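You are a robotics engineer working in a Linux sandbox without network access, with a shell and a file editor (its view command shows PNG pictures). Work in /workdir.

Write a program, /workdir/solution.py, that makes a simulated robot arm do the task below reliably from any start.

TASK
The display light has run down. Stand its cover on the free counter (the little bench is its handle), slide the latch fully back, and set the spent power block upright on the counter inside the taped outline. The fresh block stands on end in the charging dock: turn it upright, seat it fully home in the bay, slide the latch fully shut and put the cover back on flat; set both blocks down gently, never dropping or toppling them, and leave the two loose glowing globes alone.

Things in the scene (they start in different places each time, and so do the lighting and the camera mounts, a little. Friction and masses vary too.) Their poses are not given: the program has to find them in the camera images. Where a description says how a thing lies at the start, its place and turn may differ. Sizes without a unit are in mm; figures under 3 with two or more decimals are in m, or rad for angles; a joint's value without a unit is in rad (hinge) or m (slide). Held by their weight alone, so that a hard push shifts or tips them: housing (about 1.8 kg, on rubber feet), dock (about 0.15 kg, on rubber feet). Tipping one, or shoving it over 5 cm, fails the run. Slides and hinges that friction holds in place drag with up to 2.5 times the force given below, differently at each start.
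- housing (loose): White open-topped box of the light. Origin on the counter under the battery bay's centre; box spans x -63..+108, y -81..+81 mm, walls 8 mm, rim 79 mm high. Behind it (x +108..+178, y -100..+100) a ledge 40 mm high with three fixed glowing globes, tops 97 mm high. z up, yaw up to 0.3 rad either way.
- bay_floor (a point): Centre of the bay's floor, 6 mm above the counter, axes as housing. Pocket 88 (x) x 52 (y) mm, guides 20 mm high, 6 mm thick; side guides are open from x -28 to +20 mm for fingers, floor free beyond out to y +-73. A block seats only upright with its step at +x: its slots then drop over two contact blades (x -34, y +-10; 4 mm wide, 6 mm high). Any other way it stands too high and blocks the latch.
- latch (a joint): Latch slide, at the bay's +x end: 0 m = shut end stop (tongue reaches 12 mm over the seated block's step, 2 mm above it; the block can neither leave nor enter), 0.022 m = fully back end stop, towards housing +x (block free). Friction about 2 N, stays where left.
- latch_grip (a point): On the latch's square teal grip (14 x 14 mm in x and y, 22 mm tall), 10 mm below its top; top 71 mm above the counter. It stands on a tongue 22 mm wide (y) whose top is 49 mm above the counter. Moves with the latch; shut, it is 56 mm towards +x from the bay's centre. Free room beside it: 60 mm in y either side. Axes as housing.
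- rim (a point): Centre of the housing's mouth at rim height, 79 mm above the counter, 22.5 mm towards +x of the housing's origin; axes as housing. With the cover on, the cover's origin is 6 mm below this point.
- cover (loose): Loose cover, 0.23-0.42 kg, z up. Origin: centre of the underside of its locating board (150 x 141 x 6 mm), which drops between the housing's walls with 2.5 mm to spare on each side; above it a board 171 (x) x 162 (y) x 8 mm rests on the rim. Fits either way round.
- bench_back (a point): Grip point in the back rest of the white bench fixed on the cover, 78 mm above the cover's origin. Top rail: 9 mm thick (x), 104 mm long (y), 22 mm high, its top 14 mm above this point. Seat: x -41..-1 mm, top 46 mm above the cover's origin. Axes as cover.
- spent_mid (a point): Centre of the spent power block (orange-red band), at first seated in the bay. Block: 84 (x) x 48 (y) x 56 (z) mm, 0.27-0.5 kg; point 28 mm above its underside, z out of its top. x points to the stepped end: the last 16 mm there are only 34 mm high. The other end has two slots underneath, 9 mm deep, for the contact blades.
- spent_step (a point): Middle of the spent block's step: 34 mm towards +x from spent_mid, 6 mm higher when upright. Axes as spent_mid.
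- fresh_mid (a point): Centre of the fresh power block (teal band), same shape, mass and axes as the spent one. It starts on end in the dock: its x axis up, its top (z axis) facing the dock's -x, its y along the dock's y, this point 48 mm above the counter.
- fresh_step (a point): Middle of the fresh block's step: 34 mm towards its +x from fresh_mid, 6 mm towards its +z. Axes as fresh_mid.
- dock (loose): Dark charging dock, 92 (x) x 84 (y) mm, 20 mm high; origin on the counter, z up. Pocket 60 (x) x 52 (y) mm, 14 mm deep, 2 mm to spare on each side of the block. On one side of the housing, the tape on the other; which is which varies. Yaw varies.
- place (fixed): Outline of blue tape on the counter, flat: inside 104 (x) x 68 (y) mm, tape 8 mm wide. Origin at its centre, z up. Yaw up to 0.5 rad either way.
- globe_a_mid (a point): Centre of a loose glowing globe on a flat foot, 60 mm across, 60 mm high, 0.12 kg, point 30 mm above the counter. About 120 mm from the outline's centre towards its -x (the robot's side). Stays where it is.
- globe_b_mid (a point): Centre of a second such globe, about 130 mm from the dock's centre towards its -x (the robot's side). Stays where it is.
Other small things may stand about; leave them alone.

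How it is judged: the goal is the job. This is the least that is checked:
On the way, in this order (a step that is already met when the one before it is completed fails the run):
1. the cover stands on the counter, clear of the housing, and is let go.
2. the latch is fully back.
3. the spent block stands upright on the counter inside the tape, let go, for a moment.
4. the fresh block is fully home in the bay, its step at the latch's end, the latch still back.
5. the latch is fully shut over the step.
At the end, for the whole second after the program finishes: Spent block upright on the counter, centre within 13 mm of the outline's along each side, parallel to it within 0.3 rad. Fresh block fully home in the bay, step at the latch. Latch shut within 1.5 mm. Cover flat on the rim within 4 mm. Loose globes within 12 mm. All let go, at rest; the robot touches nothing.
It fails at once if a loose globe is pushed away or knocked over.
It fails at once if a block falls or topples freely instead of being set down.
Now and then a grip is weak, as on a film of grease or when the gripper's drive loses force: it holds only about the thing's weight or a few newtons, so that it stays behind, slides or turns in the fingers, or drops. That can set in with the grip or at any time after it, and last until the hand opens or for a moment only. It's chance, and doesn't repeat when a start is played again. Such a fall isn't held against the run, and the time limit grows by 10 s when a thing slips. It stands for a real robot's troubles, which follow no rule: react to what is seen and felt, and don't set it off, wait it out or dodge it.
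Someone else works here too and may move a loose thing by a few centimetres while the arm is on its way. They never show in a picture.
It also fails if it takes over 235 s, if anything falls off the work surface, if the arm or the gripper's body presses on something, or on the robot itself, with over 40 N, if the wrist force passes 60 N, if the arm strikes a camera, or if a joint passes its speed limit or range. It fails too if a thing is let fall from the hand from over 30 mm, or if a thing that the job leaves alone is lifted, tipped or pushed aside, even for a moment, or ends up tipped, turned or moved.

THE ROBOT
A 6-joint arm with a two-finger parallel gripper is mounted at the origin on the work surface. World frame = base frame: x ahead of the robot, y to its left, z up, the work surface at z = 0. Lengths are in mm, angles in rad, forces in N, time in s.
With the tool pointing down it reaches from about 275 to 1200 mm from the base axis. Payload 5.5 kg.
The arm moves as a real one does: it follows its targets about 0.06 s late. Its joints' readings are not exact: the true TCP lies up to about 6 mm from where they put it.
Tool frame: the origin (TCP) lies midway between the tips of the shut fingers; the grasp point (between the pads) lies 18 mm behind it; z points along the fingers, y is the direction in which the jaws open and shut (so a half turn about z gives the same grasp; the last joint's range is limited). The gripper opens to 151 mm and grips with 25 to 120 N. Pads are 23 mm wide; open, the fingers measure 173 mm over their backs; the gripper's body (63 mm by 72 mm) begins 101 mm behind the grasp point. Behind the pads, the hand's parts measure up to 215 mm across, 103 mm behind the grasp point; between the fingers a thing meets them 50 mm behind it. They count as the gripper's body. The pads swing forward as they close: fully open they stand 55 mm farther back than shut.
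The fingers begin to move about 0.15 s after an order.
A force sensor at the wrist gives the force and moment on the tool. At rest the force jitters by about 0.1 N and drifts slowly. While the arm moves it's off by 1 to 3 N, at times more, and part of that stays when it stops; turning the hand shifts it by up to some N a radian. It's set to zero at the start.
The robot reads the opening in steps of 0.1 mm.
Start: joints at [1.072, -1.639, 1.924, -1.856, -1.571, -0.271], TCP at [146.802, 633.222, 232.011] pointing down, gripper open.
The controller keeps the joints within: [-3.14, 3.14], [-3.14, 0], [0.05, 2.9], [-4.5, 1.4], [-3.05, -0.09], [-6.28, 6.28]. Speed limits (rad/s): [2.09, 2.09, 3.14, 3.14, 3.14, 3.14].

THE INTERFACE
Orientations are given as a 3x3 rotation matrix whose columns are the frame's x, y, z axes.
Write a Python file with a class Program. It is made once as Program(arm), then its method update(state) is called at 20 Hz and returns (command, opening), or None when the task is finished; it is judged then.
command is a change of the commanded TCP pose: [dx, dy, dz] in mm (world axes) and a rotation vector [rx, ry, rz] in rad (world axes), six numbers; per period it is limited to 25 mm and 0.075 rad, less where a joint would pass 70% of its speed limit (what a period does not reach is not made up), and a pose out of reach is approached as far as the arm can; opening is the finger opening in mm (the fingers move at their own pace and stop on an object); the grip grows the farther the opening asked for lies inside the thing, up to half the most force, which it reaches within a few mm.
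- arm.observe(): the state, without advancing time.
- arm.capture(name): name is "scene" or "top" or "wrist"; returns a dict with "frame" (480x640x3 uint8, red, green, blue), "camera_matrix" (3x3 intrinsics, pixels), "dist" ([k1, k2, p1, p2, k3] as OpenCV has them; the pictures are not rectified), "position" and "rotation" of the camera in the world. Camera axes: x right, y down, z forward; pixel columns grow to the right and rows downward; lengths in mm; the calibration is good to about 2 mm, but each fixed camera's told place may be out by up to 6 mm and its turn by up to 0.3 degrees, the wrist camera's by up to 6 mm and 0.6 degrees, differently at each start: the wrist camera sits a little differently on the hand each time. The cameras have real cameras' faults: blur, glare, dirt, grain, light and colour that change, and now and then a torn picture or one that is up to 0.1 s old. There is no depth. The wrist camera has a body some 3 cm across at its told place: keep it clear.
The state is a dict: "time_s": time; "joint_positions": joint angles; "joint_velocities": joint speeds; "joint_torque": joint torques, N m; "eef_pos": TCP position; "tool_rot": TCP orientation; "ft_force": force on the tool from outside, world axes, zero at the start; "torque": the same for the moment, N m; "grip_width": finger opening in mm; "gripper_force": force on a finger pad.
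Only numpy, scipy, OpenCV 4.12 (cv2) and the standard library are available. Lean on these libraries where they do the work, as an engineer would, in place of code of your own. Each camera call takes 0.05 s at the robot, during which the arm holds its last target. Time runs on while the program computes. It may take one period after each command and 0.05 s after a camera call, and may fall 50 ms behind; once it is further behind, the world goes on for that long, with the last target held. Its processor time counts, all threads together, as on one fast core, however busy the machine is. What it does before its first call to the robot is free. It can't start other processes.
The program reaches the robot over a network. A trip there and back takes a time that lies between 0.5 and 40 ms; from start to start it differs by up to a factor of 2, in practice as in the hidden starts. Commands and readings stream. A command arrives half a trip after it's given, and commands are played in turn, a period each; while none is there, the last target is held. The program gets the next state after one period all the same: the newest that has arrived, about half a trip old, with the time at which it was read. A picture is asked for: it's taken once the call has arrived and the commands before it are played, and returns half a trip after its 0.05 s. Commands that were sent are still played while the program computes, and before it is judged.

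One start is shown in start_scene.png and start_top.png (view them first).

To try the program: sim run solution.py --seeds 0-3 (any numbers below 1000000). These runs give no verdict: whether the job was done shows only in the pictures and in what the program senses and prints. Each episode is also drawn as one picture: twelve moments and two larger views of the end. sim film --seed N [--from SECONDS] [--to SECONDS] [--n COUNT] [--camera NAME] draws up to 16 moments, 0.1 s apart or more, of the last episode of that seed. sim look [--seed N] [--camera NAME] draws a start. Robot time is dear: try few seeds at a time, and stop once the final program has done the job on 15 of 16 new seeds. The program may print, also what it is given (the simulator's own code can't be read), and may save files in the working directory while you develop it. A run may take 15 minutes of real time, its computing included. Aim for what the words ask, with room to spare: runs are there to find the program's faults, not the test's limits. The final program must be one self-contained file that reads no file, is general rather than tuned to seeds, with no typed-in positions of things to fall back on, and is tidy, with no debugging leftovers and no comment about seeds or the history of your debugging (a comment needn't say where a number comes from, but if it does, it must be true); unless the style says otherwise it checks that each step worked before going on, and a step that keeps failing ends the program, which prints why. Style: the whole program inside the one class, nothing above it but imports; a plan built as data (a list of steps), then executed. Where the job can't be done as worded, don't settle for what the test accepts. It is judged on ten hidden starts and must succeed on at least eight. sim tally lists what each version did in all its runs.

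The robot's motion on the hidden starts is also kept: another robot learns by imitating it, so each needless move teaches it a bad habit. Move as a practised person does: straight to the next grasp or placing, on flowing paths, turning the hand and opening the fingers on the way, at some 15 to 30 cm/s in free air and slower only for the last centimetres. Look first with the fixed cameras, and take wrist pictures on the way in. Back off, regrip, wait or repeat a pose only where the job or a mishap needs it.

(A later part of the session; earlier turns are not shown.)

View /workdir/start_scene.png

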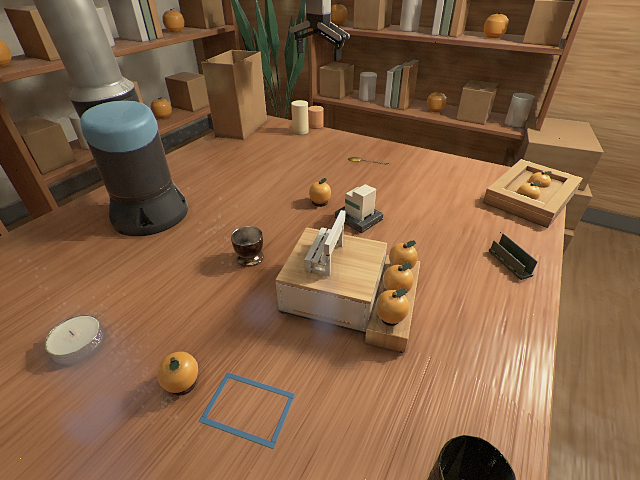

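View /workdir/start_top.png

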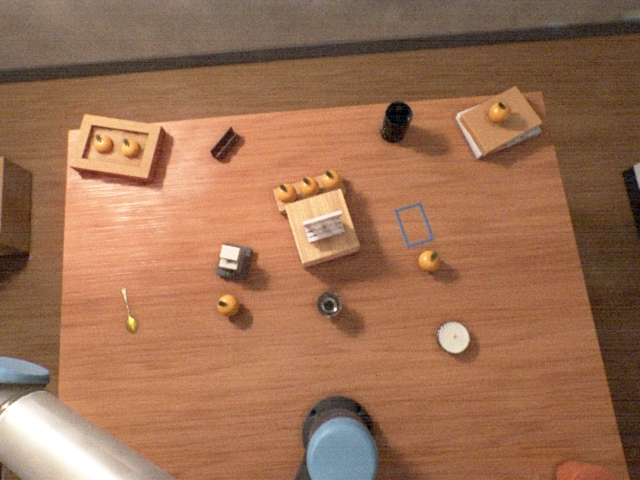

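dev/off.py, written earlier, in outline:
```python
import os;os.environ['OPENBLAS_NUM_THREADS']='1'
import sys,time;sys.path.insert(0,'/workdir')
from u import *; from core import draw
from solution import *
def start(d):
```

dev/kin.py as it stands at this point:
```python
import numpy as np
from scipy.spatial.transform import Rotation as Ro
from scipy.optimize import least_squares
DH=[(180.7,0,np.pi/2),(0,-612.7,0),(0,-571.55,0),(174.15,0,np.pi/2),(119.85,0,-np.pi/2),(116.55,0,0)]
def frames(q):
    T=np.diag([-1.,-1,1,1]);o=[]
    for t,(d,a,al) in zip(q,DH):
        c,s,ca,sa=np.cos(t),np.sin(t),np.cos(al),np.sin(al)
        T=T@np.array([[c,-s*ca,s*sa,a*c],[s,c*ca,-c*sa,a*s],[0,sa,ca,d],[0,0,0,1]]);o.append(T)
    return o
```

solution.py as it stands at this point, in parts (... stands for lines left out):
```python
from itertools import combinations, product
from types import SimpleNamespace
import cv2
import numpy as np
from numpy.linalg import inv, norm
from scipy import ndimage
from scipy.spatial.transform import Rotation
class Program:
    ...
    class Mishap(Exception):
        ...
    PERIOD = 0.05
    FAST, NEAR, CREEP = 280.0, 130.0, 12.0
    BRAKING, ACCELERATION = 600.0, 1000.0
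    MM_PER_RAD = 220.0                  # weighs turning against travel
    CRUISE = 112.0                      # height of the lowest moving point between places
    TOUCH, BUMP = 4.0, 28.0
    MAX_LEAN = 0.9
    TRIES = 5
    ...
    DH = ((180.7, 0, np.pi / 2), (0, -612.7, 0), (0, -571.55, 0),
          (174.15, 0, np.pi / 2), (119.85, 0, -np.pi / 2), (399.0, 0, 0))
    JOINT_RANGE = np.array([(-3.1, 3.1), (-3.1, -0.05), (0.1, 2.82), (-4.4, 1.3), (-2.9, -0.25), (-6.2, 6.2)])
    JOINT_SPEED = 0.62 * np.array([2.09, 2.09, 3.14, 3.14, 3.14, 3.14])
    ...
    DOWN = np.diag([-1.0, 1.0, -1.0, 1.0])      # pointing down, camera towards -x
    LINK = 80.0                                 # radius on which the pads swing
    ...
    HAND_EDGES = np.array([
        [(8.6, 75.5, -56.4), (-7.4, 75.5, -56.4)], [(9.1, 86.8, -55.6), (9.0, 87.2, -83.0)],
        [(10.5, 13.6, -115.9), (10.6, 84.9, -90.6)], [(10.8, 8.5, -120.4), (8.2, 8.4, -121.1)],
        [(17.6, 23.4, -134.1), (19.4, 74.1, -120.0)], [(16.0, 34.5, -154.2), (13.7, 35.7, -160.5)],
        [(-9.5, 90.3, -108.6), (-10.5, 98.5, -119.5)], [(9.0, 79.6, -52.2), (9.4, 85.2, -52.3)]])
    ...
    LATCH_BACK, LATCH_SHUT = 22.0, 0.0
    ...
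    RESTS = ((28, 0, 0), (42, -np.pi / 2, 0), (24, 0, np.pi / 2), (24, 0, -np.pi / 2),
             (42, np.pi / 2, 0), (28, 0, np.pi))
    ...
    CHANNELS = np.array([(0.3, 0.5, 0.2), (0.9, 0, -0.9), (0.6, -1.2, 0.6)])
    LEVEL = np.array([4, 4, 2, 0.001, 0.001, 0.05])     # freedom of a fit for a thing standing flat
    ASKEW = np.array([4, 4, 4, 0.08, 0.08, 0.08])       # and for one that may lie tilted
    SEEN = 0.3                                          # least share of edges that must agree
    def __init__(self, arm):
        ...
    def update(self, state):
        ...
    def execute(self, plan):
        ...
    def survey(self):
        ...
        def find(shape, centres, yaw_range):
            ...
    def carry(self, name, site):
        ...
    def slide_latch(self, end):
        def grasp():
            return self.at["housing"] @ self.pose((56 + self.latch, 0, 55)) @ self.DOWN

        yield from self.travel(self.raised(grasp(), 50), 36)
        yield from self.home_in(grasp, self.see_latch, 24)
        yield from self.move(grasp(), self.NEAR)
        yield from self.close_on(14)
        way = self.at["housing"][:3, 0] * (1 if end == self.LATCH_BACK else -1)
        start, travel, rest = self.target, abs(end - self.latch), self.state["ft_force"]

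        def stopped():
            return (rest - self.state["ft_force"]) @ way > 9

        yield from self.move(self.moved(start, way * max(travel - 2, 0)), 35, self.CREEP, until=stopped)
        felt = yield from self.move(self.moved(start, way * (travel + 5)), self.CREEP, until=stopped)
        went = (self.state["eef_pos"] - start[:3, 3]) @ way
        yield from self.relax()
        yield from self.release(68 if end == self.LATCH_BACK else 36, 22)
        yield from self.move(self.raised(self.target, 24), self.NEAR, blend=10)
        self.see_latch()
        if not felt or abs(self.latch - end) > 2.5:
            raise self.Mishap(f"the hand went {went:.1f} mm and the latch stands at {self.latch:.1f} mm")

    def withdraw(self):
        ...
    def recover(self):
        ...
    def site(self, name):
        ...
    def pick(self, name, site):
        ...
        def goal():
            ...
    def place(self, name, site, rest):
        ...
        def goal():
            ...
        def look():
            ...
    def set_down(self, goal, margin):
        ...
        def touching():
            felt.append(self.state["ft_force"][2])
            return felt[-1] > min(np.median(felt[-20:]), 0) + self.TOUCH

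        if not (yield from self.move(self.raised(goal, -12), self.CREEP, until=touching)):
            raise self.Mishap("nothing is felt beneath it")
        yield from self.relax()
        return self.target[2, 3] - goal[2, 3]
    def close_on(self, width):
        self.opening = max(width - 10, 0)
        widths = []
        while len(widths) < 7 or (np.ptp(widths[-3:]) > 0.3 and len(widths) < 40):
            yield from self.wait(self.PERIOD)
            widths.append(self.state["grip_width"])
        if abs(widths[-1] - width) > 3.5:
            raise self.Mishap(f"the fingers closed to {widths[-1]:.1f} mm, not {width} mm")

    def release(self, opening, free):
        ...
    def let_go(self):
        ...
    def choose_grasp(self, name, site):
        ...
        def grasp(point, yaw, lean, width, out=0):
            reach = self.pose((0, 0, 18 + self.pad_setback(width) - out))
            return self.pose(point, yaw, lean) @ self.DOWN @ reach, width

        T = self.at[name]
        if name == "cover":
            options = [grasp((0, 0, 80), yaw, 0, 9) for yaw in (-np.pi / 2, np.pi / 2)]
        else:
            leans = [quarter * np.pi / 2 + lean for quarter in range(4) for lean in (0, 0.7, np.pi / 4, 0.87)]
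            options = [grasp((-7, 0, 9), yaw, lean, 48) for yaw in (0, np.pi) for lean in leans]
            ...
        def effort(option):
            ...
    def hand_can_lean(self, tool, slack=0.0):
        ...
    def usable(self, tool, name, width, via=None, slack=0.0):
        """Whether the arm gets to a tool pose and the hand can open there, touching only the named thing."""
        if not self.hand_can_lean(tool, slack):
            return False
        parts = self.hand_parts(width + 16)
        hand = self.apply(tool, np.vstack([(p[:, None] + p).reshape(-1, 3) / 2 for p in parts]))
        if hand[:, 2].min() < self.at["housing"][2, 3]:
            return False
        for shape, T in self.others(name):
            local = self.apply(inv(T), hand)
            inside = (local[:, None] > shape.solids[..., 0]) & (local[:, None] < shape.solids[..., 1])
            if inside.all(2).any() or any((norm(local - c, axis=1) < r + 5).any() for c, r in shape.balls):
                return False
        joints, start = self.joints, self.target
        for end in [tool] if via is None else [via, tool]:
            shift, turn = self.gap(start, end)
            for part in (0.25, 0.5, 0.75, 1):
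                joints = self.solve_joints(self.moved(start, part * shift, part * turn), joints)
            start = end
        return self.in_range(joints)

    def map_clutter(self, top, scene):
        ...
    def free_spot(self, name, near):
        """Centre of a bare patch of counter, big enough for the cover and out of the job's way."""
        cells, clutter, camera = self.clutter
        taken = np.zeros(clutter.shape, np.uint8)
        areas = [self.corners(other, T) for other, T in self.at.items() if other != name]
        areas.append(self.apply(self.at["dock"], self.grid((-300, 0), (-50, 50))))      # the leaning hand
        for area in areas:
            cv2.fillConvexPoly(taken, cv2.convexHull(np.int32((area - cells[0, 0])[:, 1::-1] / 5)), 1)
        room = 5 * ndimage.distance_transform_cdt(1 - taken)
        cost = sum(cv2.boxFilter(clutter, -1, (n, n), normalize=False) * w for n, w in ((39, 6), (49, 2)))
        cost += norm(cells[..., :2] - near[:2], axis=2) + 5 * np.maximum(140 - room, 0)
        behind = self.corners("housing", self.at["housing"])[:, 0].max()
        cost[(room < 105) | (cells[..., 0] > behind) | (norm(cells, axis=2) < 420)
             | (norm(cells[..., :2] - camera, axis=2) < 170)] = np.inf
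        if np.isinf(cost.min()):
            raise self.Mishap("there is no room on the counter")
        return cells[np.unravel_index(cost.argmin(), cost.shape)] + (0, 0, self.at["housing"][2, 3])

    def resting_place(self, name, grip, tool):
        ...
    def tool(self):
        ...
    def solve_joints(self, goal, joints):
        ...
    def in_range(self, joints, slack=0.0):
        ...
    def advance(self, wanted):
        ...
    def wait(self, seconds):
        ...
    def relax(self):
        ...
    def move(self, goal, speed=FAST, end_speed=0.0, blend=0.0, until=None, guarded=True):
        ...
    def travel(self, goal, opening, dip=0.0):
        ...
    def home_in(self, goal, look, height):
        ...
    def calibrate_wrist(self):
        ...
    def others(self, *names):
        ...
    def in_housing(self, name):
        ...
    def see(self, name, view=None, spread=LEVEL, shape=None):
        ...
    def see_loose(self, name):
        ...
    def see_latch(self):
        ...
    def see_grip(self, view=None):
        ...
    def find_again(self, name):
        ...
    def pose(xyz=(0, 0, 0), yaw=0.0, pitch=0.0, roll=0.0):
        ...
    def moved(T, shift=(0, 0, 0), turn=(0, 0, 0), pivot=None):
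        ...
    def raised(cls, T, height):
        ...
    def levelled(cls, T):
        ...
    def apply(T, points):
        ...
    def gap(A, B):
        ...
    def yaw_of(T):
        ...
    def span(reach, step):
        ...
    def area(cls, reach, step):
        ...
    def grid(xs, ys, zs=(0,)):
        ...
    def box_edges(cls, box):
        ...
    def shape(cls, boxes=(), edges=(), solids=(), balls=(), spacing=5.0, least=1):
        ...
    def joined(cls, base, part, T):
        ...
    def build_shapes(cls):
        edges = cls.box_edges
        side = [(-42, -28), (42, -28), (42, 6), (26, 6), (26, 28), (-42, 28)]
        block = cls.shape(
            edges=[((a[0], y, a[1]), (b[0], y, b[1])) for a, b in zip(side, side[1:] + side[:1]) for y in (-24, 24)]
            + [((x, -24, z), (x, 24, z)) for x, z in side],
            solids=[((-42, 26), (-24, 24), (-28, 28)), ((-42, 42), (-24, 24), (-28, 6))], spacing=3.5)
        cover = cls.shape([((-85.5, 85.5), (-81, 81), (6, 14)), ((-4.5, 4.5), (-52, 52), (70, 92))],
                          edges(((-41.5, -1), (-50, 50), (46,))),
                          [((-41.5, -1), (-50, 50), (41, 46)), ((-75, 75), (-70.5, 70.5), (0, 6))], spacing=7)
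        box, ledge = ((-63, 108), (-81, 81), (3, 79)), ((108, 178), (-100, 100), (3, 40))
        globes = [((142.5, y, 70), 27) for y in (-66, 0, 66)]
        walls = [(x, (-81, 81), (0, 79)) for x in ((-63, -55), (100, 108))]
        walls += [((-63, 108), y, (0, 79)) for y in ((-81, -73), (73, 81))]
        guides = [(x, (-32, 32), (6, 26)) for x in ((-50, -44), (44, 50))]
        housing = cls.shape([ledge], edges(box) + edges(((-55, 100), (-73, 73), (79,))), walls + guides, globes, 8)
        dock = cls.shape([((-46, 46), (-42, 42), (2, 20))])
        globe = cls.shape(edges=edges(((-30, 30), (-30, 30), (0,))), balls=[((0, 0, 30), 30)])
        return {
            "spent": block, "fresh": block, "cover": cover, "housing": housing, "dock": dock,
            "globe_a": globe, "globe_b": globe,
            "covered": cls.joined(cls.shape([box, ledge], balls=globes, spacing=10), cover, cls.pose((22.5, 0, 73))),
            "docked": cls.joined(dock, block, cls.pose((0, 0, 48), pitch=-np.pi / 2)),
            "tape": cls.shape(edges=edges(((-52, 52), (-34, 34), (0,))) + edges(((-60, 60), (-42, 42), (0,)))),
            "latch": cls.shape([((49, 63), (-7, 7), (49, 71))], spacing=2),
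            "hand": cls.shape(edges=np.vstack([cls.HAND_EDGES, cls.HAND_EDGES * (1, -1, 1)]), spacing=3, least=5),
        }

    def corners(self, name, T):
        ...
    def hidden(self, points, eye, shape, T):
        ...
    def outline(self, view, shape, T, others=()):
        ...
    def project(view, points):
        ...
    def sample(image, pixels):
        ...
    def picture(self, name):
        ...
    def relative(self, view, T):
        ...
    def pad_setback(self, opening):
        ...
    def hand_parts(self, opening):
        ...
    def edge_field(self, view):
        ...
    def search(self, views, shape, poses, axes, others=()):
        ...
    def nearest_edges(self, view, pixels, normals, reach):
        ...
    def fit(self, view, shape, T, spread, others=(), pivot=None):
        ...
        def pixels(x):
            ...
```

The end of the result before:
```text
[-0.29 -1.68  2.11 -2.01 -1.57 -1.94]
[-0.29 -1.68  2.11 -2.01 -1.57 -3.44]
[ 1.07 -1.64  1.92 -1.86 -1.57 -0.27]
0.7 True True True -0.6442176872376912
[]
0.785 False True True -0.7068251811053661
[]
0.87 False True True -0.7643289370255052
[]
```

```bash
cd /workdir/dev; python3 - <<'E'
s=open('../solution.py').read()
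s=s.replace("grasp((-7, 0, 9), yaw","grasp((1, 0, 11), yaw")
s=s.replace('''part * turn), joints)
            start = end
        return self.in_range(joints)''','''part * turn), joints)
                if not self.in_range(joints, slack / 3):
                    return False
            start = end
        return True''')
open('../solution.py','w').write(s)
from off import *
from kin import frames
for s in range(16):
    P=start(load(s));G=P.pose((1,0,11),0,.87)@P.DOWN@P.pose((0,0,21.7));q=np.array([-0.29,-1.68,2.11,-2.01,-1.57,-3.44]);A=P.pose((600,0,150))@P.DOWN
    sh,tu=P.gap(A,P.at['fresh']@G)
    for k in np.linspace(0,1,20): q=P.solve_joints(P.moved(A,sh*k,tu*k),q)
    F=frames(q);z=F[0][:3,2];a=F[0][:3,3]+176*z;b=F[1][:3,3]+176*z
    def d(p): t=np.clip((p-a)@(b-a)/norm(b-a)**2,0,1);return round(norm(a+t*(b-a)-p)),round(t*612)
    print(s,P.at['dock'][:2,3],round(P.yaw_of(P.at['dock']),2),q,d(F[3][:3,3]),d(F[3][:3,3]-55*F[3][:3,2]))
E
cat > probe.py <<'E'
exec(open('/workdir/solution.py').read())
Base=Program
class Program(Base):
    JOINT_RANGE=Base.JOINT_RANGE.copy();JOINT_RANGE[2,1]=2.845
    def execute(s,plan):
        yield from s.move(s.pose((550,300,220),-.3)@s.DOWN);s.opening=60
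        G=s.pose((0,0,60),pitch=-np.pi/2)@s.pose((1,0,11),0,.87)@s.DOWN@s.pose((0,0,21.7))
        yield from s.move(s.pose((520,260,100),.1)@G)
        try:
          for x in range(515,440,-6):
            yield from s.move(s.pose((x,260,0),.1)@G,100 if x==515 else 15);yield from s.wait(.2)
            print(x,s.state['joint_positions'].round(3),s.state['joint_torque'].round(1),(s.state['eef_pos']-s.target[:3,3]).round(1))
        except s.Mishap as e: print(e)
E
cd ..; sim run dev/probe.py --seeds 0
```

```text
0 [ 482. -225.] -0.14 [-1.31 -1.94  2.85 -2.8  -0.93 -4.21] (163, 65) (108, 68)
1 [518. 291.] -0.04 [ 0.4  -1.5   2.67 -3.4  -1.85 -2.8 ] (259, 103) (217, 66)
2 [ 524. -285.] 0.06 [-1.28 -1.69  2.67 -2.74 -0.89 -4.42] (261, 104) (206, 100)
3 [473. 312.] 0.34 [ 0.21 -1.61  2.81 -3.47 -1.49 -3.24] (186, 72) (143, 39)
4 [509. 246.] -0.2 [ 0.39 -1.53  2.69 -3.34 -1.94 -2.67] (251, 99) (208, 66)
5 [ 518. -273.] 0.2 [-1.3  -1.7   2.63 -2.55 -0.87 -4.63] (280, 115) (226, 119)
6 [ 518. -336.] 0.2 [-1.34 -1.61  2.54 -2.53 -0.87 -4.67] (323, 141) (268, 142)
7 [494. 297.] -0.0 [ 0.42 -1.53  2.71 -3.41 -1.84 -2.81] (241, 94) (199, 59)
8 [467. 258.] 0.04 [ 0.3  -1.62  2.81 -3.45 -1.74 -2.94] (187, 73) (143, 40)
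9 [ 512. -312.] 0.16 [-1.34 -1.66  2.6  -2.57 -0.87 -4.62] (295, 123) (240, 125)
10 [485. 282.] 0.24 [ 0.18 -1.61  2.81 -3.47 -1.53 -3.18] (186, 72) (142, 38)
11 [449. 243.] 0.14 [ 0.16 -1.71  2.88 -3.45 -1.58 -3.13] (145, 60) (99, 31)
12 [ 536. -219.] 0.06 [-1.19 -1.75  2.74 -2.82 -0.91 -4.3 ] (226, 88) (171, 83)
13 [ 479. -264.] -0.0 [-1.39 -1.86  2.76 -2.62 -0.88 -4.48] (213, 82) (159, 90)
14 [506. 264.] -0.0 [ 0.31 -1.55  2.74 -3.44 -1.77 -2.9 ] (225, 87) (183, 52)
15 [467. 240.] 0.18 [ 0.09 -1.7   2.88 -3.45 -1.51 -3.21] (151, 61) (104, 31)
seed 0: ran (13.06 s)
  peaks (forces smoothed over 0.04 s; joint_speed as a share of its limit): {'wrist_N': 2.31, 'joint_speed': 0.58}
  printed:
    515 [ 0.213 -1.605  2.753 -3.417 -1.644 -3.055] [ -0.  -20.4 -23.4  -5.5  -0.2  -0. ] [-0.1 -0.  -0.2]
    509 [ 0.217 -1.614  2.762 -3.415 -1.646 -3.052] [  0.  -19.7 -23.5  -5.5  -0.2   0. ] [-0.  0.  0.]
    503 [ 0.222 -1.624  2.77  -3.414 -1.649 -3.048] [ -0.  -18.8 -23.5  -5.5  -0.2  -0. ] [-0.  0.  0.]
    497 [ 0.226 -1.633  2.778 -3.412 -1.652 -3.045] [  0.  -17.9 -23.6  -5.5  -0.2   0. ] [-0.  0.  0.]
    491 [ 0.231 -1.643  2.786 -3.41  -1.655 -3.041] [  0.  -17.  -23.7  -5.5  -0.2  -0. ] [-0.  0.  0.]
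    485 [ 0.236 -1.653  2.794 -3.407 -1.658 -3.038] [ -0.  -16.1 -23.8  -5.5  -0.2   0. ] [-0.  0.  0.]
    479 [ 0.241 -1.663  2.801 -3.405 -1.661 -3.034] [ -0.  -15.2 -23.9  -5.5  -0.2  -0. ] [-0.  0.  0.]
    473 [ 0.246 -1.674  2.809 -3.402 -1.665 -3.03 ] [ -0.  -14.3 -24.   -5.5  -0.2   0. ] [-0.  0.  0.]
    467 [ 0.252 -1.684  2.817 -3.398 -1.668 -3.025] [ -0.  -13.3 -24.1  -5.5  -0.2   0. ] [-0.  0.  0.]
    461 [ 0.257 -1.695  2.824 -3.394 -1.672 -3.021] [  0.  -12.4 -24.2  -5.5  -0.2  -0. ] [-0.  0.  0.]
    455 [ 0.263 -1.706  2.831 -3.39  -1.676 -3.016] [  0.  -11.5 -24.4  -5.5  -0.3  -0. ] [-0.  0.  0.]
    449 [ 0.27  -1.718  2.838 -3.385 -1.68  -3.011] [  0.  -10.5 -24.6  -5.5  -0.3  -0. ] [-0.  0.  0.]
    443 [ 0.276 -1.729  2.846 -3.38  -1.684 -3.006] [ -0.   -9.6 -24.7  -5.5  -0.3   0. ] [-0.  0.  0.]
seed 0 drawn, picture: /workdir/pics/film_18_0.png
1 run
```

View /workdir/pics/film_18_0.png

```bash
cd /workdir; cat > dev/logwrap.txt <<'E'

import pickle as _pk, time as _t
Base=Program
class Program(Base):
    def __init__(s,arm):
        np.set_printoptions(precision=1,suppress=True,linewidth=200)
        s.L=dict(ticks=[],shots=[],fits=[],ev=[]);s.id=None
        def cap(n):
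            c=arm.capture(n)
            if n=='scene' and s.id is None: s.id='%08.3f'%c['position'][0];print('KEY',s.id)
            s.L['shots'].append((n,c,s.state,dict(s.at),s.held,s.grip));return c
        super().__init__(SimpleNamespace(capture=cap,observe=arm.observe))
    def ev(s,*a): s.L['ev'].append((s.state['time_s'],)+a)
    def update(s,st):
        t=_t.process_time()
        try: r=super().update(st)
        except Exception:
            import traceback;print(traceback.format_exc());r=None
        s.L['ticks'].append((st,s.target,s.opening,s.held,_t.process_time()-t))
        if st['time_s']>150: r=None
        if r is None or (norm(st['ft_force'])>40):
            s.L['mount']=(s.mount,s.told_mount)
            if r is None: s.L['end']=[s.arm.capture(n) for n in ('scene','top','wrist')]
            _pk.dump(s.L,open('/workdir/data/r_%s.pkl'%s.id,'wb'))
        return r
    def fit(s,view,shape,T,*a,**k):
        r=super().fit(view,shape,T,*a,**k)
        s.L['fits'].append((len(s.L['shots'])-1,[n for n,v in s.shapes.items() if v is shape][0],view.pose,T,r));return r
    def see(s,name,*a,**k):
        o=s.at[name];n=len(s.L['fits']);r=super().see(name,*a,**k);sh,tu=s.gap(o,s.at[name])
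        s.ev('see',name,'#%d'%(len(s.L['shots'])-1),s.at[name][:3,3],'d',sh,tu*100,[round(float(f[4][1]),2) for f in s.L['fits'][n:]],'v',round(norm(s.velocity)));return r
    def see_grip(s,*a):
        o=s.grip;n=len(s.L['fits']);r=super().see_grip(*a);sh,tu=s.gap(o,s.grip)
        s.ev('grip',s.held,'#%d'%(len(s.L['shots'])-1),sh,tu*100,[round(float(f[4][1]),2) for f in s.L['fits'][n:]]);return r
    def see_latch(s,*a):
        r=super().see_latch(*a);s.ev('latch',round(s.latch,1),round(s.L['fits'][-1][4][1],2));return r
    def set_down(s,*a):
        r=yield from super().set_down(*a);s.ev('SET',round(r,1),s.state['ft_force']);return r
    def close_on(s,*a):
        yield from super().close_on(*a);s.ev('CLOSED',s.state['grip_width'],round(s.state['gripper_force']),s.state['ft_force'])
    def relax(s,*a):
        s.ev('relax',s.state['eef_pos'],s.state['ft_force']);yield from super().relax(*a)
E
cat > dev/go.sh <<'E'
cd /workdir; cat solution.py dev/logwrap.txt $2 > dev/logged.py; sim run dev/logged.py --seeds $1 > dev/last.log; grep -v KEY dev/last.log; cat dev/last.log >> dev/all.log
python3 - <<'P'
import re,os
for s,k in re.findall(r'seed (\d+): .*?KEY (\S+)',open('dev/last.log').read(),re.S):
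    if os.path.exists(f'data/r_{k}.pkl'): os.rename(f'data/r_{k}.pkl',f'data/run{s}.pkl')
P
E
cat > dev/ev.py <<'E'
import pickle,sys,numpy as np
np.set_printoptions(precision=1,suppress=True,linewidth=200)
L=pickle.load(open(f'/workdir/data/run{sys.argv[1]}.pkl','rb'))
a,b=(map(float,sys.argv[2:4]) if len(sys.argv)>2 else (0,999))
for e in L['ev']:
    if a<=e[0]<=b: print('%.2f'%e[0],*e[1:])
if len(sys.argv)>4:
  for st,T,o,h,c in L['ticks']:
    if a<=st['time_s']<=b: print('%.2f'%st['time_s'],st['eef_pos'],T[:3,3]-st['eef_pos'],st['ft_force'],round(st['grip_width'],1),round(st['gripper_force'],1),h,round(c*1000))
E
time sh dev/go.sh 1; python3 dev/ev.py 1
```

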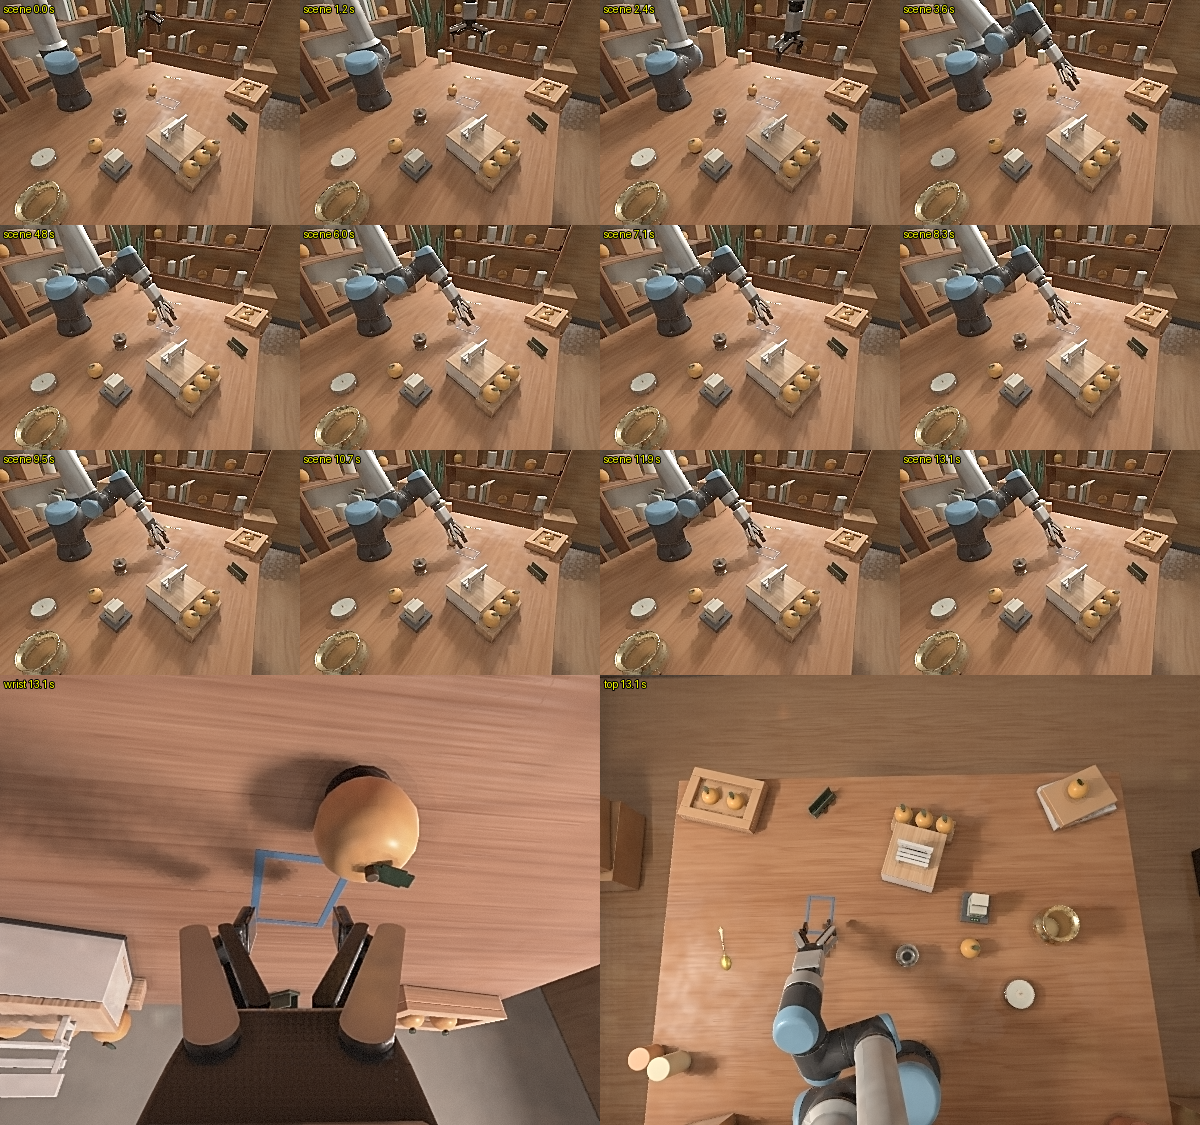

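```text
seed 1: ran (22.17 s, 0.34 s of it while the program computed)
  peaks (forces smoothed over 0.04 s; joint_speed as a share of its limit): {'wrist_N': 13.54, 'joint_speed': 0.29}
  printed:
    12.0 s, slide the latch back: the fingers closed to 9.4 mm, not 14 mm
    14.1 s, slide the latch back: the fingers closed to 9.4 mm, not 14 mm
    16.3 s, slide the latch back: the fingers closed to 9.4 mm, not 14 mm
    18.5 s, slide the latch back: the fingers closed to 9.4 mm, not 14 mm
    20.7 s, slide the latch back: the fingers closed to 9.4 mm, not 14 mm
    Giving up: could not slide the latch back in 5 tries.
seed 1 drawn, picture: /workdir/pics/film_19_1.png
1 run
3.47 see housing #3 [561.1 -26.9   3.5] d [ 3.1 -8.9  3.5] [-0.  -0.   0.5] [0.36, 0.73] v 153
3.47 see cover #3 [582.7 -20.6  76.9] d [-0.1  0.4  0.4] [-0.  -0.   0.4] [0.85] v 153
3.93 see housing #4 [561.2 -26.3   4.8] d [0.1 0.6 1.3] [-0. -0.  0.] [0.84] v 67
3.93 see cover #4 [582.8 -20.3  77.6] d [ 0.  -0.3 -0.5] [ 0.  -0.  -0.1] [0.94] v 67
4.90 CLOSED 6.215 60 [-5.1  0.7  9.9]
5.10 grip cover #5 [-0.1  0.4  0. ] [ 0. -0. -0.] [0.88, 0.89]
6.92 grip cover #6 [0.1 0.1 0.1] [ 0. -0. -0.] [0.92, 0.91]
7.58 grip cover #7 [0.3 0.1 0. ] [ 0. -0. -0.] [0.91, 0.9]
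8.20 relax [ 584.2 -465.1   67.6] [-2.5  5.   9.4]
8.25 SET 0.8 [-1.4  2.3  6.9]
8.85 see cover #8 [ 584.5 -464.4    5.8] d [-0.5  0.6  0.2] [ 0.2 -0.1  0. ] [0.89] v 126
10.72 see housing #9 [561.6 -25.8   4. ] d [ 0.4  0.4 -0.8] [ 0.  -0.   0.2] [0.74] v 196
10.72 latch -2.2 0.34
11.08 see housing #10 [561.5 -25.6   3.9] d [-0.1  0.3 -0.1] [ 0.  -0.  -0.1] [0.76] v 64
11.08 latch 1.1 0.62
11.08 see housing #11 [561.5 -25.6   3.9] d [-0.  -0.  -0.1] [ 0. -0. -0.] [0.81] v 64
11.08 latch 0.2 0.61
12.91 see housing #12 [561.3 -25.5   3.7] d [-0.1  0.1 -0.2] [ 0. -0. -0.] [0.8] v 141
12.91 latch 0.8 0.6
13.32 see housing #13 [561.5 -25.4   3.9] d [0.2 0.  0.2] [ 0. -0.  0.] [0.8] v 70
13.32 latch 1.6 0.6
15.09 see housing #14 [561.4 -25.4   3.8] d [-0.2  0.1 -0.1] [ 0. -0. -0.] [0.81] v 143
15.09 latch 1.9 0.63
15.51 see housing #15 [561.6 -25.4   3.9] d [ 0.2 -0.   0.1] [ 0. -0.  0.] [0.8] v 70
15.51 latch 0.8 0.62
17.27 see housing #16 [561.4 -25.4   3.8] d [-0.1 -0.1 -0.1] [ 0.  -0.  -0.1] [0.81] v 143
17.27 latch 1.7 0.6
17.69 see housing #17 [561.6 -25.4   3.9] d [0.1 0.1 0.1] [ 0.  -0.   0.1] [0.8] v 70
17.69 latch 2.6 0.6
19.46 see housing #18 [561.5 -25.3   3.8] d [-0.1  0.  -0.1] [ 0. -0. -0.] [0.83] v 143
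19.46 latch 1.5 0.61
19.88 see housing #19 [561.6 -25.5   3.9] d [ 0.1 -0.1  0.1] [ 0. -0.  0.] [0.8] v 70
19.88 latch 2.8 0.66

real	0m29.107s
user	0m0.056s
sys	0m0.012s
```

```bash
cd /workdir/dev; cat > show.py <<'E'
from off import *
def replay(seed):
    L=pickle.load(open(f'/workdir/data/run{seed}.pkl','rb'))
    P=Program(SimpleNamespace(observe=lambda:L['ticks'][0][0]));P.mount,P.told_mount=L['mount']
    def view(i):
        n,c,P.state,at,P.held,P.grip=L['shots'][i];P.at=dict(at);P.arm.capture=lambda _:c
        v=P.picture(n);v.rgb=cv2.undistort(c['frame'],v.K,np.array(c['dist']));return v
    return L,P,view
if __name__=='__main__':
    ims=[]
    for a in sys.argv[1:]:
      seed,ids=a.split(':');L,P,view=replay(seed)
      for i in map(int,ids.split(',')):
        v=view(i);im=cv2.resize(v.rgb,None,fx=2,fy=2,interpolation=cv2.INTER_CUBIC);best={}
        for f in L['fits']:
            if f[0]==i and (f[1] not in best or f[4][1]>best[f[1]][4][1]): best[f[1]]=f
        for f in best.values():
            v.pose=f[2]
            for p in P.project(v,P.outline(v,P.shapes[f[1]],f[4][0])[0]): cv2.circle(im,tuple(np.round(p*2+.5).astype(int).tolist()),1,(0,255,0),-1)
        im=im[100:760,290:950].copy();cv2.putText(im,f'{seed}:{i}',(5,20),0,.7,(255,255,0),2);ims.append(im)
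    save('a',tile(ims,3))
E
python3 show.py 1:4,5,7,9,11,19; python3 ev.py 1 4.3 5.2 t;python3 ev.py 1 7.7 8.7 t;python3 ev.py 1 11.3 12.4 t
```

View /workdir/pics/a.png

```text
4.90 CLOSED 6.215 60 [-5.1  0.7  9.9]
5.10 grip cover #5 [-0.1  0.4  0. ] [ 0. -0. -0.] [0.88, 0.89]
4.30 [582.7 -20.4 151.3] [ 0.   0.1 -9.9] [ 0.9  0.4 -1. ] 31.0 0.0 None 0
4.35 [582.7 -20.3 146.1] [ 0.1  0.  -6.5] [ 0.4  0.3 -0.7] 31.0 0.0 None 0
4.40 [582.5 -20.2 142.2] [ 0.3 -0.1 -2.7] [ 0.1  0.4 -0.5] 31.0 0.0 None 0
4.45 [582.4 -20.2 139.9] [ 0.3 -0.1 -0.5] [ 0.  -0.  -1.2] 31.0 0.0 None 0
4.50 [582.4 -20.1 139.2] [ 0.3 -0.1  0.3] [ 0.4  0.3 -0.1] 31.0 0.0 None 0
4.55 [582.6 -20.2 139.2] [ 0.2 -0.1  0.3] [0.5 0.2 0. ] 31.0 0.0 None 1
4.60 [582.7 -20.2 139.4] [ 0.1 -0.   0.1] [0.6 0.1 0. ] 31.0 0.0 None 0
4.65 [582.7 -20.2 139.4] [ 0.  -0.   0.1] [ 0.3 -0.2  0.2] 26.0 0.0 None 0
4.70 [582.7 -20.2 139.5] [ 0. -0.  0.] [-0.   0.  -0.1] 18.1 0.0 None 0
4.75 [582.7 -20.3 139.5] [0. 0. 0.] [-6.2  0.1  9.3] 10.1 4.8 None 0
4.80 [582.9 -20.4 140. ] [-0.2  0.2 -0.5] [-5.3  1.8  9.3] 6.2 60.1 None 0
4.85 [582.9 -20.4 139.9] [-0.1  0.1 -0.5] [-4.8  0.9  9.7] 6.2 60.2 None 0
4.90 [582.9 -20.4 140. ] [-0.1  0.1  2. ] [-5.1  0.7  9.9] 6.2 60.2 cover 0
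4.95 [582.8 -20.3 140.1] [-0.1  0.1  6.9] [-0.4 -0.7 -0.4] 6.1 59.9 cover 0
5.00 [582.4 -20.1 141.3] [ 0.4 -0.1 12.2] [-0.3 -0.2 -6.4] 6.0 60.0 cover 1
5.05 [582.  -20.  144.9] [ 0.8 -0.2 15.1] [-0.9  0.3 -6.3] 6.0 60.1 cover 0
5.10 [582.  -20.  150.8] [ 0.7 -2.5 14.7] [ 0.3  1.  -4.9] 6.0 60.1 cover 22
8.20 relax [ 584.2 -465.1   67.6] [-2.5  5.   9.4]
8.25 SET 0.8 [-1.4  2.3  6.9]
7.70 [ 583.9 -464.8   90.8] [  0.5  -0.7 -11. ] [-0.3  0.7 -0.4] 6.0 60.3 cover 0
7.75 [ 584.5 -465.5   87.5] [ -0.1   0.1 -12.3] [ 0.5 -1.7 -0.3] 6.0 60.3 cover 0
7.80 [ 584.5 -465.5   81.7] [-0.1  0.1 -9.7] [-0.4 -0.3 -3.3] 6.0 60.2 cover 0
7.85 [ 584.2 -465.1   76.3] [ 0.2 -0.3 -5.5] [-0.6  1.1 -5.6] 6.0 60.2 cover 0
7.90 [ 584.  -464.9   72.5] [ 0.4 -0.5 -2.3] [-0.   0.2 -5.7] 6.0 60.2 cover 1
7.95 [ 583.9 -464.8   70.4] [ 0.5 -0.6 -0.8] [ 0.7  0.2 -4.7] 6.0 60.2 cover 1
8.00 [ 584.  -464.9   69.6] [ 0.4 -0.5 -0.6] [ 0.3  0.3 -3.6] 6.0 60.2 cover 1
8.05 [ 584.1 -465.    69.2] [ 0.3 -0.4 -0.8] [ 0.2  0.5 -3.7] 6.0 60.2 cover 0
8.10 [ 584.2 -465.1   68.7] [ 0.3 -0.3 -0.9] [ 0.1  0.2 -3.4] 6.0 60.2 cover 0
8.15 [ 584.2 -465.1   68.1] [ 0.2 -0.3 -0.9] [ 0.5  0.2 -3.4] 6.0 60.2 cover 0
8.20 [ 584.2 -465.1   67.6] [0. 0. 0.] [-2.5  5.   9.4] 6.0 62.8 cover 0
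8.25 [ 584.4 -465.4   67.6] [-0.2  0.3  0. ] [-1.4  2.3  6.9] 6.0 62.1 None 0
8.30 [ 584.4 -465.3   67.7] [-0.2  0.2 -0. ] [ 0.4 -0.1 -0.4] 6.0 60.8 None 0
8.35 [ 584.3 -465.2   67.7] [-0.1  0.1 -0. ] [ 0.7 -0.4 -0.5] 6.0 60.8 None 1
8.40 [ 584.3 -465.2   67.6] [-0.1  0.1 -0. ] [ 0.9 -0.4 -0.4] 6.0 60.8 None 0
8.45 [ 584.2 -465.1   67.5] [ 0.  -0.1  0.1] [ 0.5  0.9 -0.5] 11.1 0.0 None 0
8.50 [ 584.2 -465.1   67.5] [ 0.  -0.   2.6] [0.5 0.3 0.3] 19.0 0.0 None 0
8.55 [ 584.1 -465.    67.7] [ 0.1 -0.1  7.4] [ 0.2  0.5 -1. ] 26.8 0.0 None 0
8.60 [ 584.  -464.9   69.3] [ 0.2 -0.3 12.3] [-0.3  1.1 -2.5] 28.1 0.0 None 0
8.65 [ 583.9 -464.7   73.3] [ 0.3 -0.4 14.9] [-0.2  0.4 -1.9] 28.2 0.0 None 0
8.70 [ 583.9 -464.8   79.2] [ 0.3 -0.3 15.4] [ 0.2  0.2 -1.3] 28.2 0.0 None 0
11.31 [614.3 -11.4  81.1] [  0.6   0.3 -13.9] [-0.2  1.5  2.8] 36.0 0.0 None 0
11.36 [614.7 -11.3  75.3] [  0.5   0.4 -12.4] [0.7 1.2 0.3] 36.0 0.0 None 0
11.41 [614.9 -11.1  69.3] [ 0.6  0.3 -9.1] [ 0.6  1.  -2.2] 36.0 0.0 None 0
11.46 [615.  -10.9  64.3] [ 0.6  0.1 -5.4] [ 0.4  0.7 -1.2] 36.0 0.0 None 0
11.51 [615.1 -10.8  60.9] [ 0.5 -0.  -2. ] [ 0.5  0.3 -1.9] 36.0 0.0 None 0
11.56 [615.2 -10.7  59.1] [ 0.4 -0.1 -0.2] [ 0.1  0.8 -1.1] 36.0 0.0 None 0
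11.61 [615.3 -10.7  58.6] [ 0.3 -0.1  0.3] [-0.2  1.  -0.4] 36.0 0.0 None 0
11.66 [615.5 -10.8  58.7] [ 0.2 -0.   0.2] [0.1 0.7 0.1] 36.0 0.0 None 1
11.71 [615.6 -10.8  58.8] [ 0.1 -0.   0.1] [ 0.1  0.7 -0.2] 31.0 0.0 None 0
11.76 [615.6 -10.8  58.9] [ 0. -0.  0.] [ 0.2  0.9 -0.1] 23.1 0.0 None 0
11.81 [615.6 -10.8  58.9] [0. 0. 0.] [-0.1  0.9 -0.4] 15.0 0.0 None 0
11.86 [616.  -10.8  59.3] [-0.3 -0.  -0.4] [-4.1  5.  16.5] 9.4 61.6 None 0
11.91 [616.1 -10.7  59.5] [-0.4 -0.1 -0.5] [-2.9  3.8 10.6] 9.4 61.0 None 1
11.96 [616.  -10.7  59.5] [-0.4 -0.1 -0.5] [-2.8  3.7 10.4] 9.4 61.0 None 1
12.01 [616.  -10.7  59.5] [-0.4 -0.1 -0.5] [-2.7  3.5 10.2] 9.4 60.9 None 0
12.06 [616.  -10.7  59.5] [-0.4 -0.1 -0.5] [-2.8  3.7 10.4] 9.4 60.9 None 0
12.11 [616.  -10.7  59.5] [-0.4 -0.1 -0.5] [-2.8  3.4 10.1] 9.4 60.9 None 0
12.16 [616.  -10.7  59.5] [-0.4 -0.1 -0.5] [-2.6  3.7 10.3] 9.4 60.9 None 1
12.21 [616.  -10.7  59.5] [-0.4 -0.1 -0.5] [-2.8  3.8 10.1] 9.4 60.9 None 0
12.26 [616.  -10.7  59.5] [-0.4 -0.1 -0.5] [-2.7  3.8 10.3] 9.4 60.9 None 2
12.31 [616.  -10.7  59.5] [-0.4 -0.1 -0.5] [-2.7  3.8 10.1] 9.4 60.9 None 0
12.36 [616.  -10.7  59.5] [0. 0. 0.] [-2.6  3.8 10.2] 9.4 60.9 None 0
```

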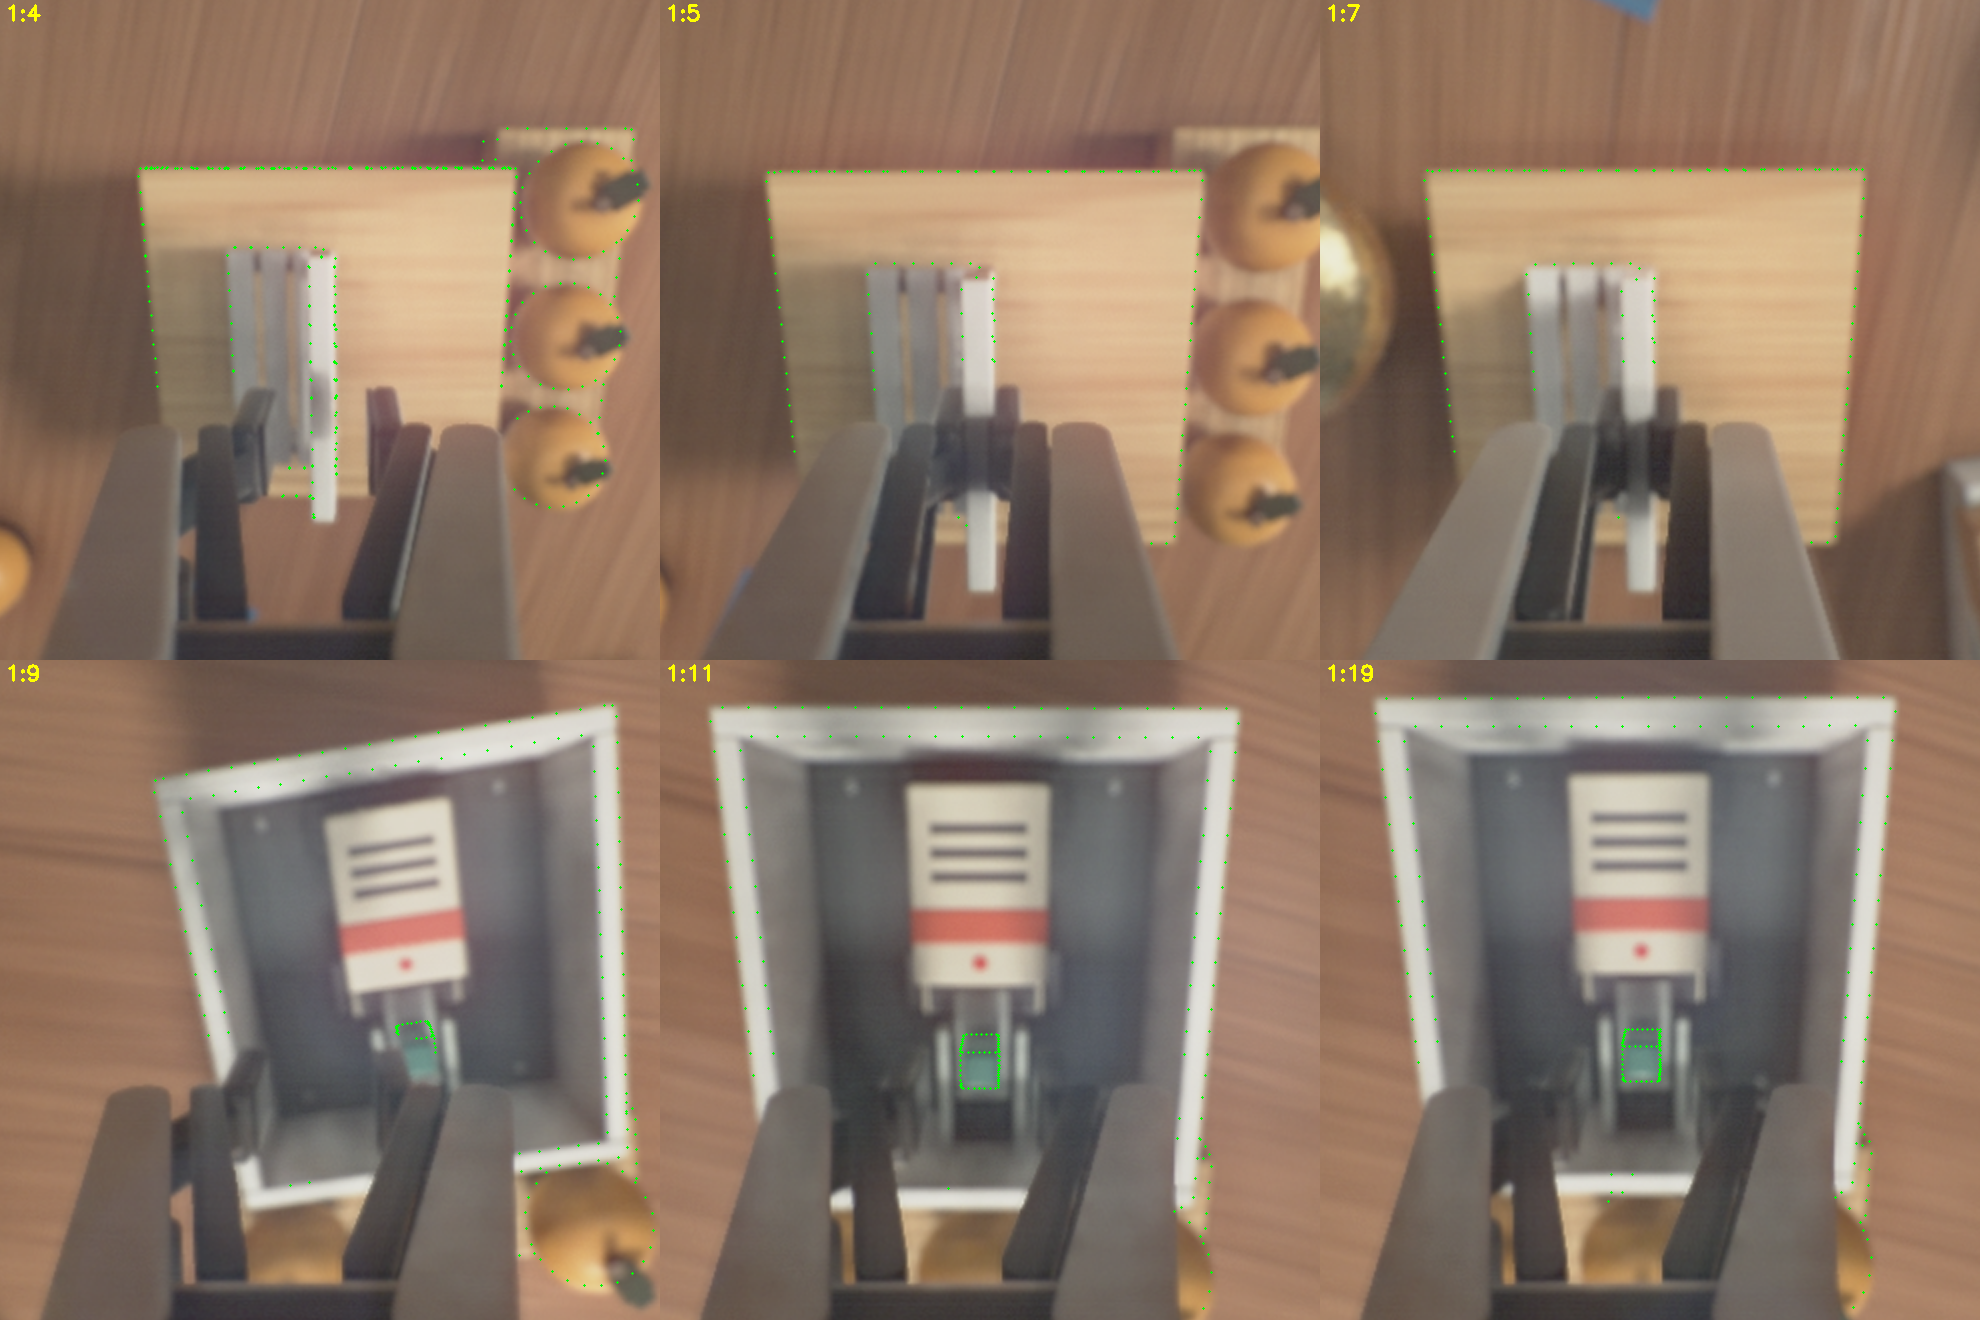

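```bash
cd /workdir/dev; python3 - <<'E'
from show import *
L,P,view=replay(1)
v=view(19);T,a=P.fit(v,P.shapes['spent'],P.at['spent'],P.LEVEL,[(P.shapes['housing'],P.at['housing'])]);print(a,inv(P.at['housing'])@T)
def prof(p,c):
    g=norm(np.gradient(P.sample(v.image,P.project(v,P.apply(T,p))[None])[0],axis=0),axis=1);g=ndimage.gaussian_filter1d(g,2)
    print([(float(c[i]),round(float(g[i]),1)) for i in range(1,len(c)-1) if g[i]>max(g[i-1],g[i+1],1.5)])
xs=np.arange(-48,46,.25);prof(P.grid(xs,[8],[28]),xs);prof(P.grid([-20],xs,[28]),xs)
for s in (2,5,9):
    d=load(s);P=start(d);v=P.picture('scene');T,a=P.fit(v,P.shapes['spent'],P.at['fresh'],P.LEVEL);print(a);prof(P.grid([6],[-24],xs),xs);prof(P.grid(xs,[-24],[5]),xs)
E
python3 - <<'E'
s=open('../solution.py').read()
s=s.replace("if abs(widths[-1] - width) > 3.5:","if not -7 < widths[-1] - width < 3:").replace("max(width - 10, 0)","max(width - 14, 0)")
s=s.replace('''        start, travel, rest = self.target, abs(end - self.latch), self.state["ft_force"]
''','''        yield from self.relax()
        start, travel = self.target, abs(end - self.latch)
''').replace('''        yield from self.close_on(14)''','''        rest = self.state["ft_force"]
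        yield from self.close_on(14)''').replace("(56 + self.latch, 0, 55)","(56 + self.latch, 0, 54)").replace("axis=2) < 170)","axis=2) < 220)")
s=s.replace('''for x, z in side],
''','''for x, z in side]
            + [((x, -24, 28), (x, 24, 28)) for x in (0, 12)]                                # band
            + [((x, y, -22), (x, y, 28)) for x in (0, 12) for y in (-24, 24)],
''')
open('../solution.py','w').write(s)
E
sh go.sh 1; python3 ev.py 1 8 99
```

```text
0.79741037 [[ 1.   -0.   -0.   -0.  ]
 [ 0.    1.   -0.   -0.04]
 [ 0.    0.    1.   35.67]
 [ 0.    0.    0.    1.  ]]
[(-42.25, 8.6), (-29.75, 5.7), (-26.5, 5.8), (-22.0, 5.8), (-18.5, 6.1), (-14.0, 5.8), (-10.5, 5.9), (-1.0, 6.7), (10.5, 6.6), (26.0, 7.3), (29.5, 2.8)]
[(-23.75, 5.2), (-16.75, 4.2), (16.5, 3.9), (24.0, 4.7)]
0.7337795
[(-44.5, 3.8), (-41.0, 5.9), (-19.0, 3.2), (27.25, 3.3), (28.75, 3.2)]
[(-0.25, 1.6), (10.0, 2.2), (11.25, 2.2), (39.25, 1.9), (41.5, 1.5)]
0.8722471
[(-41.75, 3.2), (-37.25, 9.3), (-28.0, 4.7), (-19.25, 4.0), (-16.5, 2.4), (-12.25, 1.7), (2.0, 1.9), (5.5, 2.0), (24.25, 2.1), (27.25, 2.6), (31.25, 3.4), (36.25, 1.7)]
[(-3.5, 2.0), (-0.5, 3.3), (7.25, 1.9), (9.75, 3.6), (13.0, 2.1), (15.75, 1.5), (40.25, 2.1)]
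0.79710233
[(-43.75, 4.5), (-39.5, 10.6), (-27.75, 4.7), (-19.0, 4.0), (29.5, 5.0)]
[(-3.25, 2.4), (-0.25, 1.9), (6.75, 1.6), (9.75, 2.8), (39.25, 2.3), (41.25, 2.2)]
seed 1: stopped at 37.49 s: the arm or the gripper's body pressed on something with over 40 N (arm wrist2 on table_c0) (37.49 s, 1.27 s of it while the program computed)
  peaks (forces smoothed over 0.04 s; joint_speed as a share of its limit): {'wrist_N': 44.24, 'joint_speed': 0.61}
  printed:
    17.2 s, set the spent block inside the tape: it slid in the fingers and was put back
    21.9 s, set the spent block inside the tape: the hand ran into something
    26.6 s, set the spent block inside the tape: the hand ran into something
seed 1 drawn, picture: /workdir/pics/film_20_1.png
1 run
8.32 relax [584.2 479.9  67.7] [-1.5 -0.6  5.5]
8.38 SET 0.9 [-2.1 -0.9  7.1]
8.97 see cover #8 [584.4 480.    5.5] d [-0.6  0.  -0. ] [ 0.4 -0.3  0.1] [0.83] v 126
10.99 see housing #9 [561.5 -25.4   4.2] d [ 0.3  0.9 -0.6] [ 0. -0. -0.] [0.82] v 176
10.99 latch -0.4 0.34
11.36 see housing #10 [561.5 -25.4   3.9] d [-0.   0.  -0.3] [ 0.  -0.   0.1] [0.77] v 63
11.36 latch 1.3 0.67
12.18 CLOSED 9.492 61 [-2.8  2.7  9.6]
12.18 relax [617.1 -10.4  58.5] [-2.8  2.7  9.6]
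13.12 relax [638.3  -4.5  58.6] [-10.    1.1  11.3]
13.62 see housing #11 [561.4 -25.4   3.7] d [-0.   0.  -0.2] [ 0. -0. -0.] [0.82] v 97
13.62 latch 23.4 0.49
14.09 see housing #12 [561.3 -25.6   3.7] d [-0.1 -0.3 -0. ] [ 0.  -0.   0.1] [0.94] v 157
14.09 see spent #12 [560.2 -25.8  38.9] d [-1.1 -0.2  1.3] [ 0.  -0.  -0.1] [0.62] v 157
14.31 see housing #13 [561.4 -25.7   3.6] d [ 0.1 -0.1 -0.1] [ 0. -0.  0.] [0.63] v 76
14.31 see spent #13 [561.1 -25.7  40.1] d [0.8 0.2 1.2] [ 0.  -0.  -0.1] [0.69] v 76
15.32 CLOSED 46.669 61 [-2.7  0.4  7.1]
15.53 grip spent #14 [-5.7  0.  -4.8] [ 0.  98.3 -0. ] [0.46, 0.75]
16.29 relax [561.7 -25.3  29.9] [-1.2  1.5  0.4]
16.34 SET 5.2 [-11.7   4.3  20.1]
20.43 see housing #17 [561.2 -25.4   3.3] d [-0.2  0.3 -0.3] [-0.  -0.  -0.1] [0.68] v 156
20.43 see spent #17 [561.2 -24.8  39. ] d [15.2  3.9 -0.1] [0.  0.  0.1] [0.79, 0.97] v 156
20.69 see housing #18 [561.2 -25.3   3. ] d [-0.   0.1 -0.3] [-0.  -0.   0.1] [0.83] v 73
20.69 see spent #18 [561.3 -24.7  38.4] d [ 0.1 -0.  -0.2] [ 0. -0. -0.] [0.88] v 73
21.86 CLOSED 46.894999999999996 81 [ 1.3 -0.9 36.9]
21.86 relax [549.9 -29.   12.7] [ 1.3 -0.9 36.9]
25.16 grip spent #19 [0.1 0.2 2.4] [  0.  -28.4   0. ] [0.68, 0.84]
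26.27 grip spent #20 [ 0.3  0.1 -0.5] [-0.   0.8  0. ] [0.79, 0.87]
26.54 relax [674.1 249.5  35.3] [ 4.8 10.5 34.4]
```

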